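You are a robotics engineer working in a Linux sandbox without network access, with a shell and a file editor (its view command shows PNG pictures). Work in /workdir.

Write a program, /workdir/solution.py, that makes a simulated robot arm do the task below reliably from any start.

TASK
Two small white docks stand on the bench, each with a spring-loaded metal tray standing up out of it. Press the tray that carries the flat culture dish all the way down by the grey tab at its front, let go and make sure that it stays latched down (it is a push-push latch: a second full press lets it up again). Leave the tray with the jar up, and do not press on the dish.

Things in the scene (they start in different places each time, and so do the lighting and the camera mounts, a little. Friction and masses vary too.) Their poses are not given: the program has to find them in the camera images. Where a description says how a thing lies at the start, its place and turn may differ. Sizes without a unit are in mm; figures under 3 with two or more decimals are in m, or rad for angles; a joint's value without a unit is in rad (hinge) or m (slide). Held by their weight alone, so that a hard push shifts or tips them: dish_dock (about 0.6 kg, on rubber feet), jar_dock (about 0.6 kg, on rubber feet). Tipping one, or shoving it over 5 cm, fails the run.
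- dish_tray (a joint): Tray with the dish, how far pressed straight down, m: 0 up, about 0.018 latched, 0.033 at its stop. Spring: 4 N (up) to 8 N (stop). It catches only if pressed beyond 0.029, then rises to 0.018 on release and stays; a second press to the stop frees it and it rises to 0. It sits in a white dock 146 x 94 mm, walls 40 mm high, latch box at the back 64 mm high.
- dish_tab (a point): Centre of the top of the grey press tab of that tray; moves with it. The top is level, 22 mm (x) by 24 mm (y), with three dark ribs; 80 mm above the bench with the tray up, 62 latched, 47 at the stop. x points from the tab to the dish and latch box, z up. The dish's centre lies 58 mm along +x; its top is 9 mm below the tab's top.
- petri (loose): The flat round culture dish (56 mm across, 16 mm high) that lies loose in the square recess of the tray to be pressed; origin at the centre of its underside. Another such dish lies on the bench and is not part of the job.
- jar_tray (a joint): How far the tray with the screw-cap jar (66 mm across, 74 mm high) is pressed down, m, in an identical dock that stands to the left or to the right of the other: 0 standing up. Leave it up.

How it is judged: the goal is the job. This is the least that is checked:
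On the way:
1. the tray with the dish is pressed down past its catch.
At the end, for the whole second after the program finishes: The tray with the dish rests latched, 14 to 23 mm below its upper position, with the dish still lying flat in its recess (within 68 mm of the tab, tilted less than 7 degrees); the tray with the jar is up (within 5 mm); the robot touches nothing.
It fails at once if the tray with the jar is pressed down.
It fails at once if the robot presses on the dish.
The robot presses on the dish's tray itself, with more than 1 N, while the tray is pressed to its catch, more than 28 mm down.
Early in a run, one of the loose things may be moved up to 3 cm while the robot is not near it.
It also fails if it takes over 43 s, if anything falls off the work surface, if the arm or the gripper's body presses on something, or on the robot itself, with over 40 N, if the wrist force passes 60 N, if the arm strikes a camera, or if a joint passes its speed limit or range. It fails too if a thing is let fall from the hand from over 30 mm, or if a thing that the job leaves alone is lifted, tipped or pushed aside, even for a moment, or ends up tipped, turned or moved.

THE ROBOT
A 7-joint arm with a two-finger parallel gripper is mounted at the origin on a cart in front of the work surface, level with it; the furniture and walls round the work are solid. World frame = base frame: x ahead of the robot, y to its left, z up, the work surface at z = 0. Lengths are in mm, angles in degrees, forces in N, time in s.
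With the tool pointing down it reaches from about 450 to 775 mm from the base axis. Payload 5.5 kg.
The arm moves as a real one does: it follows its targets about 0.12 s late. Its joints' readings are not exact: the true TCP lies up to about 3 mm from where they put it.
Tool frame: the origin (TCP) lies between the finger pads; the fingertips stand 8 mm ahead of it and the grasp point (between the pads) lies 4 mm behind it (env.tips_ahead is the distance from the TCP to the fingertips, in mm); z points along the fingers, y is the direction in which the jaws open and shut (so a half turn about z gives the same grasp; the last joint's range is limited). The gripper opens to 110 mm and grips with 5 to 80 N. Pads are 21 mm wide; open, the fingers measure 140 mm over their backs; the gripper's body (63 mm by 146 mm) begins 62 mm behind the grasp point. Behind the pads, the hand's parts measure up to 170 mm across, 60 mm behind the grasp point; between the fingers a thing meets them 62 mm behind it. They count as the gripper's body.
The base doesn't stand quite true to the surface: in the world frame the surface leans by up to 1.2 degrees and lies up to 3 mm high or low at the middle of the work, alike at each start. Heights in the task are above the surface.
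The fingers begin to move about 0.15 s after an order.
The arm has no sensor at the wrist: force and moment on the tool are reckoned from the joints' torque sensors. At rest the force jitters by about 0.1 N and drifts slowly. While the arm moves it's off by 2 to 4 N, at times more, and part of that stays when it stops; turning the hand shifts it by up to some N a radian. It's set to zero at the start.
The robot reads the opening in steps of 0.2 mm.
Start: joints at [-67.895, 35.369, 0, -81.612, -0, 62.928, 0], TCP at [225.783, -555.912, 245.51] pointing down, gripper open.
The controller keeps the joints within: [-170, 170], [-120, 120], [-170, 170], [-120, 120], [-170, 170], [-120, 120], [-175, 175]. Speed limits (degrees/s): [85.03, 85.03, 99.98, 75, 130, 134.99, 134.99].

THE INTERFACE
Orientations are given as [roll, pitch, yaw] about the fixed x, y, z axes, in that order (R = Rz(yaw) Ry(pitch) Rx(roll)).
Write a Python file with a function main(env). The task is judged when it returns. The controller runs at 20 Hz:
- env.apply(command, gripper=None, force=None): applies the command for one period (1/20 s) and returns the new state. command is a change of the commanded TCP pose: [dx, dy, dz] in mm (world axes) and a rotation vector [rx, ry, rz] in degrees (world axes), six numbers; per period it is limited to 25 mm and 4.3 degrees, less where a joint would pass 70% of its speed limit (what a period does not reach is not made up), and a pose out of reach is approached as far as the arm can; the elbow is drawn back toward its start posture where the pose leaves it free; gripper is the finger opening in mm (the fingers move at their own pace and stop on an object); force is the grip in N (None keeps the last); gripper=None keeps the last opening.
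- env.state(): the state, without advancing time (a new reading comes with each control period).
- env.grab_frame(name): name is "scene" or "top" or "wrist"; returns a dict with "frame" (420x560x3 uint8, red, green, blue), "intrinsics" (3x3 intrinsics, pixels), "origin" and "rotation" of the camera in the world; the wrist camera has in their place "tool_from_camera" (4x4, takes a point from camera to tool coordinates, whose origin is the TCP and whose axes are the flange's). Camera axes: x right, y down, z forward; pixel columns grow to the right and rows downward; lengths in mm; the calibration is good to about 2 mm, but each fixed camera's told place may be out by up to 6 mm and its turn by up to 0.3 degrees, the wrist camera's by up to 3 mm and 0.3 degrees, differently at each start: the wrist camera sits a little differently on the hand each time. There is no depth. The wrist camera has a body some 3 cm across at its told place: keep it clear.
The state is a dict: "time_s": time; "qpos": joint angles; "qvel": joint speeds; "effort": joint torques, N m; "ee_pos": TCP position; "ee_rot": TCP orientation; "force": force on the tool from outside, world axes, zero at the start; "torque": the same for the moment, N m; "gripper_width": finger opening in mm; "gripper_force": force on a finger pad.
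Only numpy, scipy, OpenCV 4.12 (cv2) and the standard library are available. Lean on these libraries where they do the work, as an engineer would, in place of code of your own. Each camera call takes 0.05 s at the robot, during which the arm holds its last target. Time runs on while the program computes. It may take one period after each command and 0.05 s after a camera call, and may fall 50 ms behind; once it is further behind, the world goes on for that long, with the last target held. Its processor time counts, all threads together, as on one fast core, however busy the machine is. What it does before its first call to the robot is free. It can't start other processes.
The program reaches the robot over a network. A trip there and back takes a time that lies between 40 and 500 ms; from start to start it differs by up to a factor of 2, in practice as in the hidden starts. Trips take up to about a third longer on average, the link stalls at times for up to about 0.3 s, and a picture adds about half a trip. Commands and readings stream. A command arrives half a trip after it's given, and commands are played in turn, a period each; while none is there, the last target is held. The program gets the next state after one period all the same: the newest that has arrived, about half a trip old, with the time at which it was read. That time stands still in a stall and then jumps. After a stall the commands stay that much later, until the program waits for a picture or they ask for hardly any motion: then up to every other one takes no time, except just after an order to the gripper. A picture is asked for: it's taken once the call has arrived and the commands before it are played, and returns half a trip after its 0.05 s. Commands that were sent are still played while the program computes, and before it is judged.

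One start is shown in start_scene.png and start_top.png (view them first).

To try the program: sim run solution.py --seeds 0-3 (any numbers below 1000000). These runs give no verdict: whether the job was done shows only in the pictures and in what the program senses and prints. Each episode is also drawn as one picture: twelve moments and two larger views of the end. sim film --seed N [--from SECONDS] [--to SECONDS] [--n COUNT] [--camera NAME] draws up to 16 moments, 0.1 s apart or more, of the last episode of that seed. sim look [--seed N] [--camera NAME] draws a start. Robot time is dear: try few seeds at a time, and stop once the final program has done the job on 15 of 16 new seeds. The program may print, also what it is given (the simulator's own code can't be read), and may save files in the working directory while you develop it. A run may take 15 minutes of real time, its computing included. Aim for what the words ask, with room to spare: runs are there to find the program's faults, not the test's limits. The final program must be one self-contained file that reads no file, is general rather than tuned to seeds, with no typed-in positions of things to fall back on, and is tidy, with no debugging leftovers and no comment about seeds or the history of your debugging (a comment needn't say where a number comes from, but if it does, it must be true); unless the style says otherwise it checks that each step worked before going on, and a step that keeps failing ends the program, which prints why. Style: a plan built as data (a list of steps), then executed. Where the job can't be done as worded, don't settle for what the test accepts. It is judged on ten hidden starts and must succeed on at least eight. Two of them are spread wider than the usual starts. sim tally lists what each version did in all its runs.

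View /workdir/start_scene.png

View /workdir/start_top.png

```bash
cd /workdir; ls -la; sim --help; nproc; python3 -c "import cv2,scipy,numpy;print(cv2.__version__,scipy.__version__,numpy.__version__)"
```

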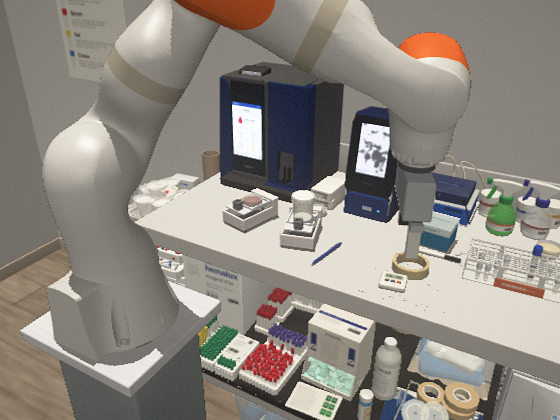

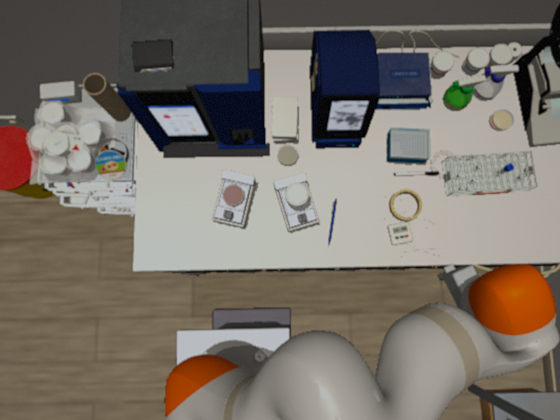

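```text
total 712
drwxr-xr-x  3 agent agent   4096 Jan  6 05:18 .
drwxr-xr-x 23 root  root    4096 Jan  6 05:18 ..
drwxr-xr-x  2 agent agent   4096 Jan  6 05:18 pics
-rw-r--r--  1 agent agent 404310 Jan  1  1970 start_scene.png
-rw-r--r--  1 agent agent 308632 Jan  1  1970 start_top.png
usage: sim [-h] {run,look,film,tally} ...

positional arguments:
  {run,look,film,tally}

options:
  -h, --help            show this help message and exit
4
4.12.0 1.16.1 2.3.5
```

```bash
cd /workdir; for c in run look film tally; do sim $c --help; done; ls pics; for s in 1 2 3 4 5 6; do sim look --seed $s --camera top; done; sim look --seed 1 --camera wrist; sim look --seed 1; ls pics
```

```text
usage: sim run [-h] [--seeds SEEDS] [--film] program

positional arguments:
  program

options:
  -h, --help     show this help message and exit
  --seeds SEEDS
  --film
usage: sim look [-h] [--seed SEED] [--camera CAMERA]

options:
  -h, --help       show this help message and exit
  --seed SEED
  --camera CAMERA
usage: sim film [-h] [--seed SEED] [--from START] [--to STOP] [--n N]
                [--camera CAMERA]

options:
  -h, --help       show this help message and exit
  --seed SEED
  --from START
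  --to STOP
  --n N
  --camera CAMERA
usage: sim tally [-h] [program]

positional arguments:
  program

options:
  -h, --help  show this help message and exit
picture: /workdir/pics/look_1.png
picture: /workdir/pics/look_2.png
picture: /workdir/pics/look_3.png
picture: /workdir/pics/look_4.png
picture: /workdir/pics/look_5.png
picture: /workdir/pics/look_6.png
picture: /workdir/pics/look_7.png
picture: /workdir/pics/look_8.png
look_1.png
look_2.png
look_3.png
look_4.png
look_5.png
look_6.png
look_7.png
look_8.png
```

```bash
cd /workdir; python3 -c "
import cv2,numpy as np
im=[cv2.imread(f'pics/look_{i}.png') for i in range(1,9)]
print([i.shape for i in im])
cv2.imwrite('m.png',np.vstack([np.hstack(im[0:3]),np.hstack(im[3:6])]))
"
```

View /workdir/m.png

View /workdir/pics/look_7.png

```text
[(420, 560, 3), (420, 560, 3), (420, 560, 3), (420, 560, 3), (420, 560, 3), (420, 560, 3), (420, 560, 3), (420, 560, 3)]
```

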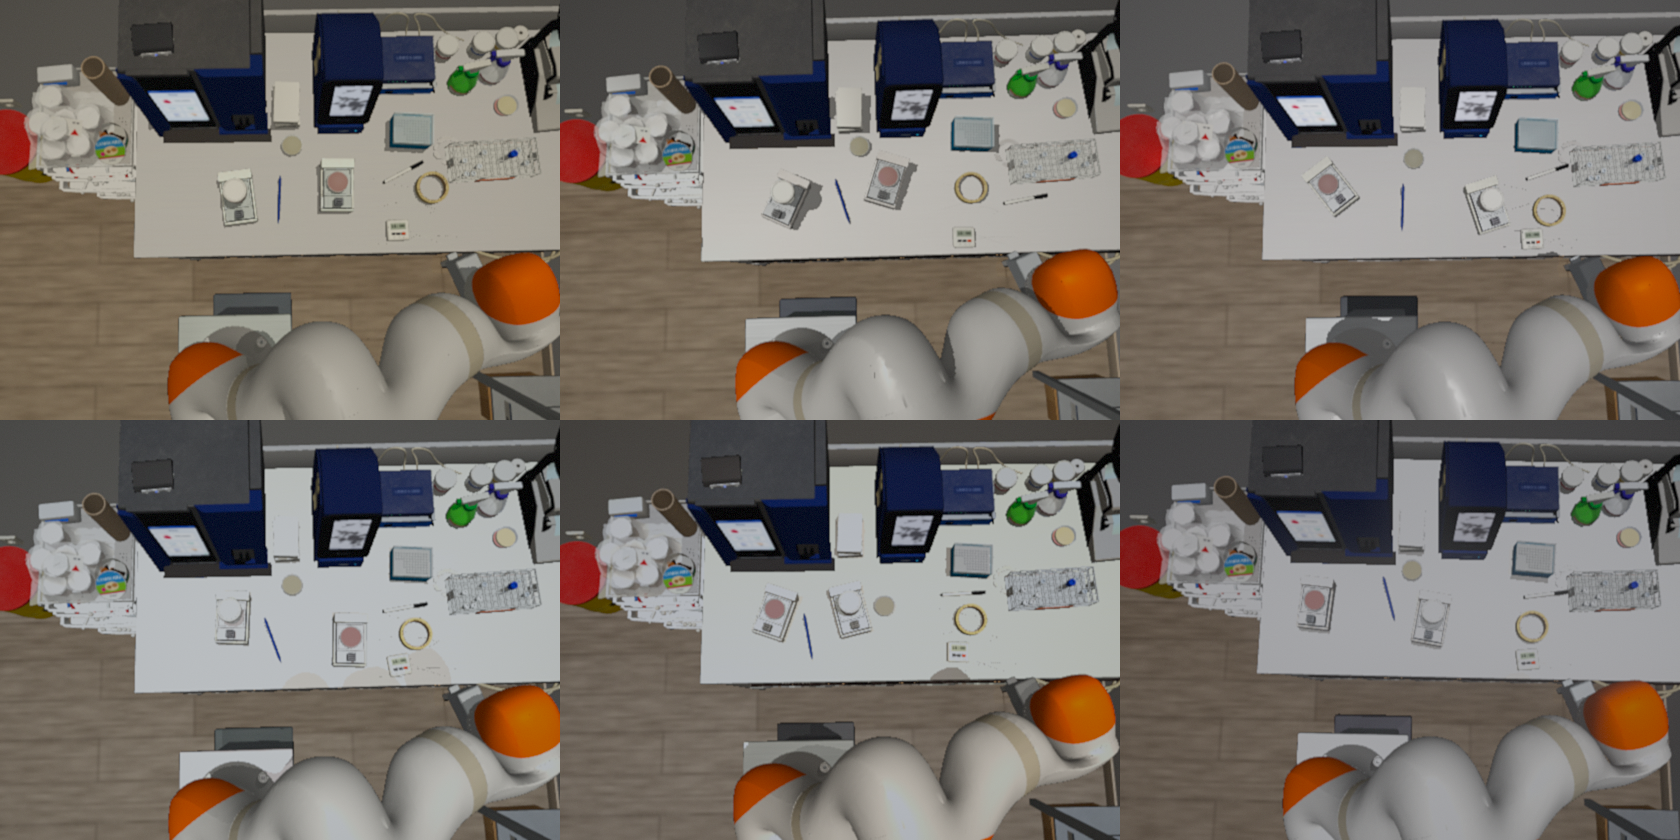

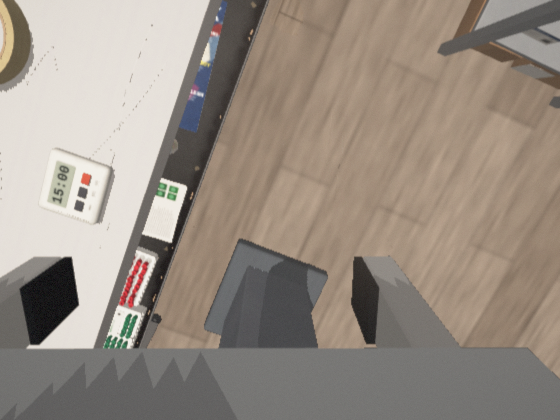

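```bash
cd /workdir; mkdir -p d; cat > probe.py <<'E'
import numpy as np,pickle,time
def main(env):
    np.set_printoptions(precision=3,suppress=True)
    print(env.state(), env.tips_ahead)
    o={}
    for n in ('top','scene','wrist'):
        f=env.grab_frame(n);o[n]=f
        print(n,{k:v for k,v in f.items() if k!='frame'},env.state()['time_s'])
    pickle.dump(o,open('d/p0.pkl','wb'))
E
sim run probe.py --seeds 1; for s in $(seq 10 33); do sim look --seed $s --camera top; done >/dev/null; ls pics
python3 -c "
import cv2,numpy as np
im=[cv2.imread(f'pics/look_{i}.png')[110:280,120:460] for i in range(9,33)]
cv2.imwrite('m.png',cv2.resize(np.vstack([np.hstack(im[i:i+4]) for i in range(0,24,4)]),None,fx=1.4,fy=1.4,interpolation=cv2.INTER_CUBIC))
"
```

View /workdir/m.png

```text
seed 1: ran (2.11 s)
  peaks (forces smoothed over 0.04 s; joint_speed as a share of its limit): {'wrist_N': 0.03, 'joint_speed': 0.0}
  printed:
    {'time_s': 0.0, 'qpos': array([-67.895,  35.369,   0.   , -81.612,   0.   ,  62.928,  -0.   ]), 'qvel': array([-0.036,  0.016,  0.045,  0.061,  0.019,  0.05 ,  0.014]), 'effort': array([ -0.932, -59.704,  -0.926,  24.928,  -0.668,  -0.025,   0.023]), 'ee_pos': array([ 225.784, -555.908,  245.507]), 'ee_rot': array([180.   ,   0.091, 112.105]), 'force': array([0., 0., 0.]), 'torque': array([ 0.004, -0.01 ,  0.003]), 'gripper_force': 0.0, 'gripper_width': 110.594} 8.0
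    top {'intrinsics': array([[472.263,   0.   , 284.671],
           [  0.   , 472.263, 206.857],
           [  0.   ,   0.   ,   1.   ]]), 'origin': array([ 268.209, -159.179, 1371.586]), 'rotation': array([-172.293,    0.856,  -91.096])} 0.1917
    scene {'intrinsics': array([[487.822,   0.   , 282.834],
           [  0.   , 487.822, 207.689],
           [  0.   ,   0.   ,   1.   ]]), 'origin': array([-589.764, -717.952,  690.934]), 'rotation': array([-116.731,    0.97 ,  -61.808])} 0.4167
    wrist {'intrinsics': array([[376.555,   0.   , 276.501],
           [  0.   , 376.555, 206.939],
           [  0.   ,   0.   ,   1.   ]]), 'tool_from_camera': array([[   0.   ,    0.966,    0.259,  -66.055],
           [  -1.   ,    0.   ,    0.001,  -22.216],
           [   0.001,   -0.259,    0.966, -129.386],
           [   0.   ,    0.   ,    0.   ,    1.   ]])} 0.7333
1 run
look_1.png
look_10.png
look_11.png
look_12.png
look_13.png
look_14.png
look_15.png
look_16.png
look_17.png
look_18.png
look_19.png
look_2.png
look_20.png
look_21.png
look_22.png
look_23.png
look_24.png
look_25.png
look_26.png
look_27.png
look_28.png
look_29.png
look_3.png
look_30.png
look_31.png
look_32.png
look_4.png
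look_5.png
look_6.png
look_7.png
look_8.png
look_9.png
```

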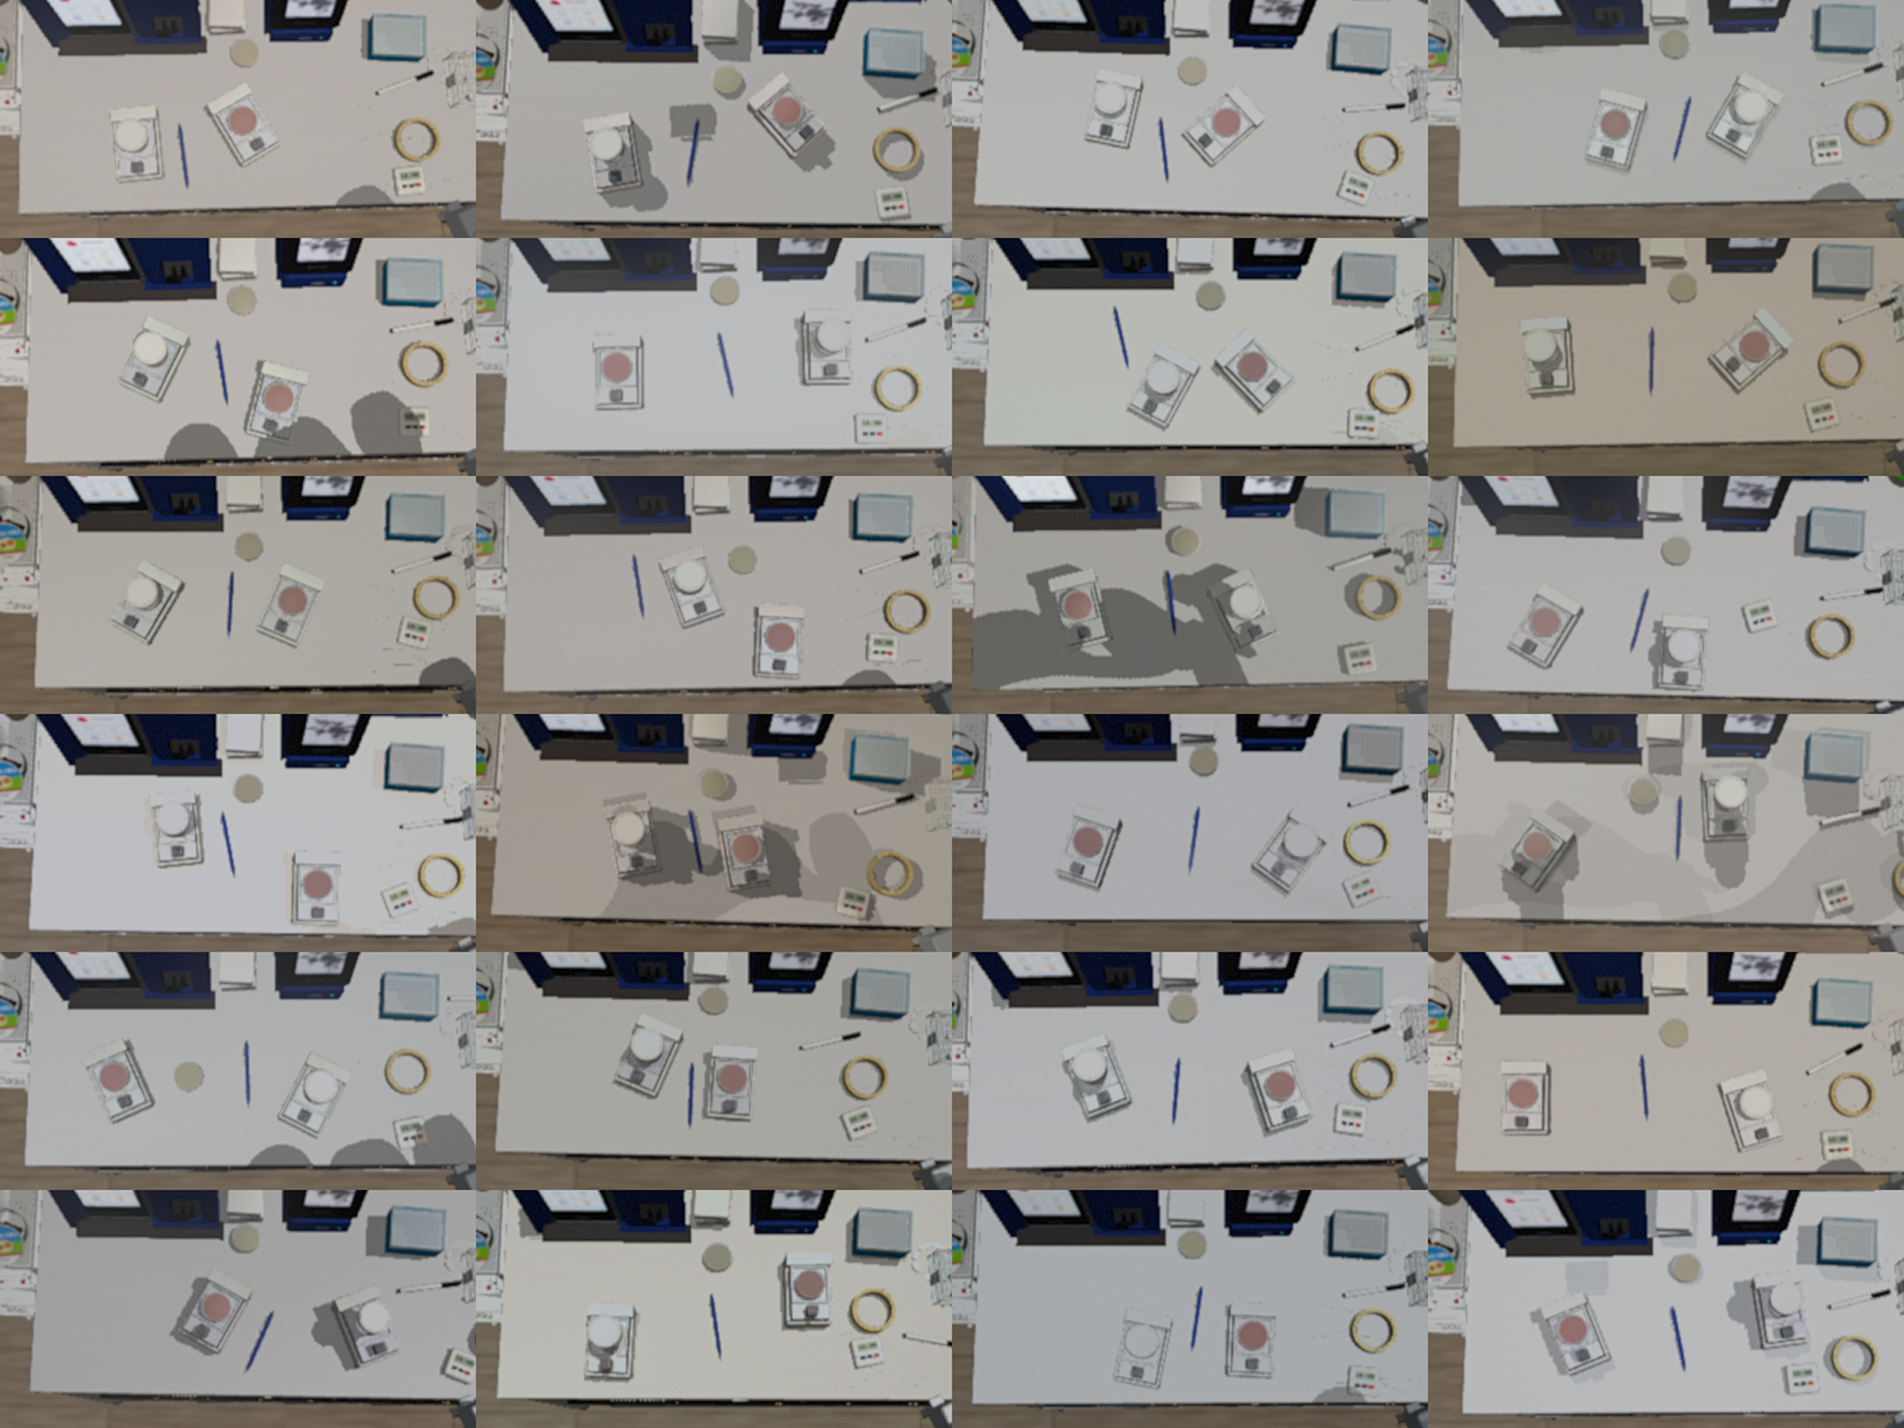

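```bash
cd /workdir; for s in $(seq 34 73); do sim look --seed $s --camera top; done >/dev/null
cat > a1.py <<'E'
import cv2,numpy as np,pickle
from scipy.spatial.transform import Rotation as Ro
f=pickle.load(open('d/p0.pkl','rb'))['top'];K=f['intrinsics'];R=Ro.from_euler('xyz',f['rotation'],degrees=True).as_matrix();o=f['origin']
ref=cv2.cvtColor(f['frame'],cv2.COLOR_RGB2GRAY)
sift=cv2.SIFT_create();k0,d0=sift.detectAndCompute(ref,None)
def W(u,z):
    d=R@np.linalg.inv(K)@[u[0],u[1],1];return o+d*(z-o[2])/d[2]
crops=[]
for i in [1,2,3,4,5,6]+list(range(9,73)):
    im=cv2.imread(f'pics/look_{i}.png');k,d=sift.detectAndCompute(cv2.cvtColor(im,6),None)
    m=[a for a,b in cv2.BFMatcher().knnMatch(d,d0,2) if a.distance<.75*b.distance]
    A,_=cv2.estimateAffinePartial2D(np.float32([k[a.queryIdx].pt for a in m]),np.float32([k0[a.trainIdx].pt for a in m]))
    g=cv2.GaussianBlur(im,(0,0),1).astype(float)+1
    red=(g[...,2]-g[...,1])/(g[...,2]+g[...,1])-np.abs(g[...,1]-g[...,0])/(g[...,1]+g[...,0])
    r=cv2.blur(red,(9,9));r[:120]=0;r[255:]=0;r[:,:150]=0;r[:,430:]=0
    v,u=np.unravel_index(r.argmax(),r.shape)
    p=W(A@[u,v,1],71)
    print(i,round(r.max(),3),im[v,u],round(np.median(red[150:250,150:400]),3),p.round(),np.hypot(*p[:2]).round())
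    crops.append(cv2.resize(im[v-35:v+35,u-35:u+35],None,fx=2.6,fy=2.6,interpolation=2))
cv2.imwrite('m.png',np.vstack([np.hstack(crops[i:i+10]) for i in range(0,70,10)]))
for u in [(200,140),(340,132),(280,257)]:print(W(u,0))
E
python3 a1.py
```

View /workdir/m.png

```text
1 0.067 [101 114 145] -0.022 [ 512. -282.   71.] 584.0
2 0.095 [107 113 143] -0.008 [ 537. -248.   71.] 591.0
3 0.091 [110 114 139] 0.003 [531.  88.  71.] 538.0
4 0.119 [114 116 150] -0.016 [ 452. -332.   71.] 561.0
5 0.125 [112 111 145] -0.014 [521.  66.  71.] 525.0
6 0.128 [103 103 135] -0.012 [529. 134.  71.] 546.0
9 0.089 [120 127 160] -0.003 [ 484. -185.   71.] 518.0
10 0.115 [105 111 146] -0.0 [ 529. -291.   71.] 604.0
11 0.113 [115 119 152] -0.006 [ 501. -226.   71.] 549.0
12 0.065 [119 122 144] -0.009 [476. -27.  71.] 476.0
13 0.092 [117 122 157] -0.003 [ 436. -220.   71.] 488.0
14 0.102 [124 127 157] -0.008 [486.  59.  71.] 489.0
15 0.101 [106 108 135] -0.016 [ 474. -269.   71.] 546.0
16 0.085 [ 98 105 134] -0.015 [ 501. -326.   71.] 598.0
17 0.08 [103 110 138] -0.012 [ 478. -244.   71.] 537.0
18 0.107 [111 112 142] -0.003 [ 416. -288.   71.] 506.0
19 0.09 [101 107 135] -0.009 [485.  70.  71.] 490.0
20 0.095 [121 121 147] -0.0 [457.  79.  71.] 464.0
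21 0.117 [113 113 143] -0.01 [ 408. -302.   71.] 508.0
22 0.084 [ 92 101 131] -0.013 [ 463. -240.   71.] 521.0
23 0.106 [100 102 127] -0.009 [462.  78.  71.] 469.0
24 0.067 [119 123 146] -0.006 [470. 100.  71.] 480.0
25 0.111 [114 115 146] -0.003 [500. 110.  71.] 512.0
26 0.098 [101 103 130] -0.009 [ 471. -210.   71.] 516.0
27 0.112 [108 110 140] -0.008 [ 471. -351.   71.] 587.0
28 0.092 [108 116 150] -0.007 [478. 144.  71.] 499.0
29 0.1 [107 110 138] 0.0 [491. -86.  71.] 499.0
30 0.086 [108 109 130] -0.017 [ 557. -358.   71.] 662.0
31 0.124 [ 98  99 128] -0.015 [ 440. -287.   71.] 526.0
32 0.133 [109 110 146] -0.005 [482.  70.  71.] 487.0
33 0.08 [113 115 138] -0.02 [486. 195.  71.] 524.0
34 0.078 [114 117 140] -0.017 [ 463. -455.   71.] 649.0
35 0.104 [110 112 141] -0.028 [543.  34.  71.] 544.0
36 0.123 [102 107 142] -0.009 [ 442. -349.   71.] 563.0
37 0.116 [105 107 135] -0.012 [527. -30.  71.] 528.0
38 0.135 [120 121 159] -0.011 [ 506. -200.   71.] 544.0
39 0.078 [112 115 136] -0.005 [ 537. -275.   71.] 603.0
40 0.073 [113 117 142] -0.0 [505.  45.  71.] 507.0
41 0.085 [112 113 135] -0.006 [ 556. -320.   71.] 641.0
42 0.118 [112 112 144] -0.023 [506. -30.  71.] 507.0
43 0.096 [105 113 144] -0.004 [ 483. -239.   71.] 539.0
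44 0.101 [ 95 102 138] -0.016 [523. 150.  71.] 544.0
45 0.11 [101 103 131] -0.017 [ 537. -124.   71.] 551.0
46 0.108 [100 102 130] -0.003 [497.  54.  71.] 500.0
47 0.11 [114 117 154] -0.013 [486. -44.  71.] 488.0
48 0.082 [106 105 124] -0.006 [ 510. -150.   71.] 531.0
49 0.101 [103 108 140] 0.002 [456. 131.  71.] 474.0
50 0.127 [104 107 139] -0.014 [ 551. -273.   71.] 615.0
51 0.102 [114 121 158] -0.003 [532. -82.  71.] 538.0
52 0.101 [109 112 142] -0.003 [ 459. -328.   71.] 564.0
53 0.1 [116 117 142] -0.006 [515. 110.  71.] 526.0
54 0.108 [ 97  98 125] -0.006 [493. -26.  71.] 493.0
55 0.1 [116 121 153] -0.003 [512. 156.  71.] 535.0
56 0.12 [105 106 140] -0.009 [470.  77.  71.] 476.0
57 0.088 [106 110 138] -0.007 [484. -80.  71.] 490.0
58 0.128 [110 113 149] -0.008 [ 521. -263.   71.] 583.0
59 0.111 [107 109 139] -0.003 [ 448. -342.   71.] 563.0
60 0.109 [112 110 139] -0.019 [ 419. -367.   71.] 557.0
61 0.123 [107 110 145] -0.011 [ 432. -307.   71.] 530.0
62 0.102 [107 110 140] -0.0 [486. -40.  71.] 487.0
63 0.125 [113 117 158] -0.008 [454. 111.  71.] 467.0
64 0.083 [111 116 145] -0.014 [ 524. -237.   71.] 575.0
65 0.098 [113 115 141] -0.013 [ 537. -249.   71.] 592.0
66 0.096 [ 97  99 124] -0.011 [503. 135.  71.] 521.0
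67 0.077 [118 123 147] -0.003 [463. -75.  71.] 469.0
68 0.082 [112 112 134] -0.003 [482. 150.  71.] 504.0
69 0.111 [119 120 153] -0.006 [486. 130.  71.] 503.0
70 0.046 [124 129 149] -0.015 [ 437. -335.   71.] 551.0
71 0.083 [108 111 138] -0.009 [519. -57.  71.] 522.0
72 0.118 [111 111 144] -0.003 [ 434. -373.   71.] 572.0
[661.70616842 107.58541182   0.        ]
[ 676.52565047 -311.97672581    0.        ]
[ 308.28581121 -125.94991071    0.        ]
```

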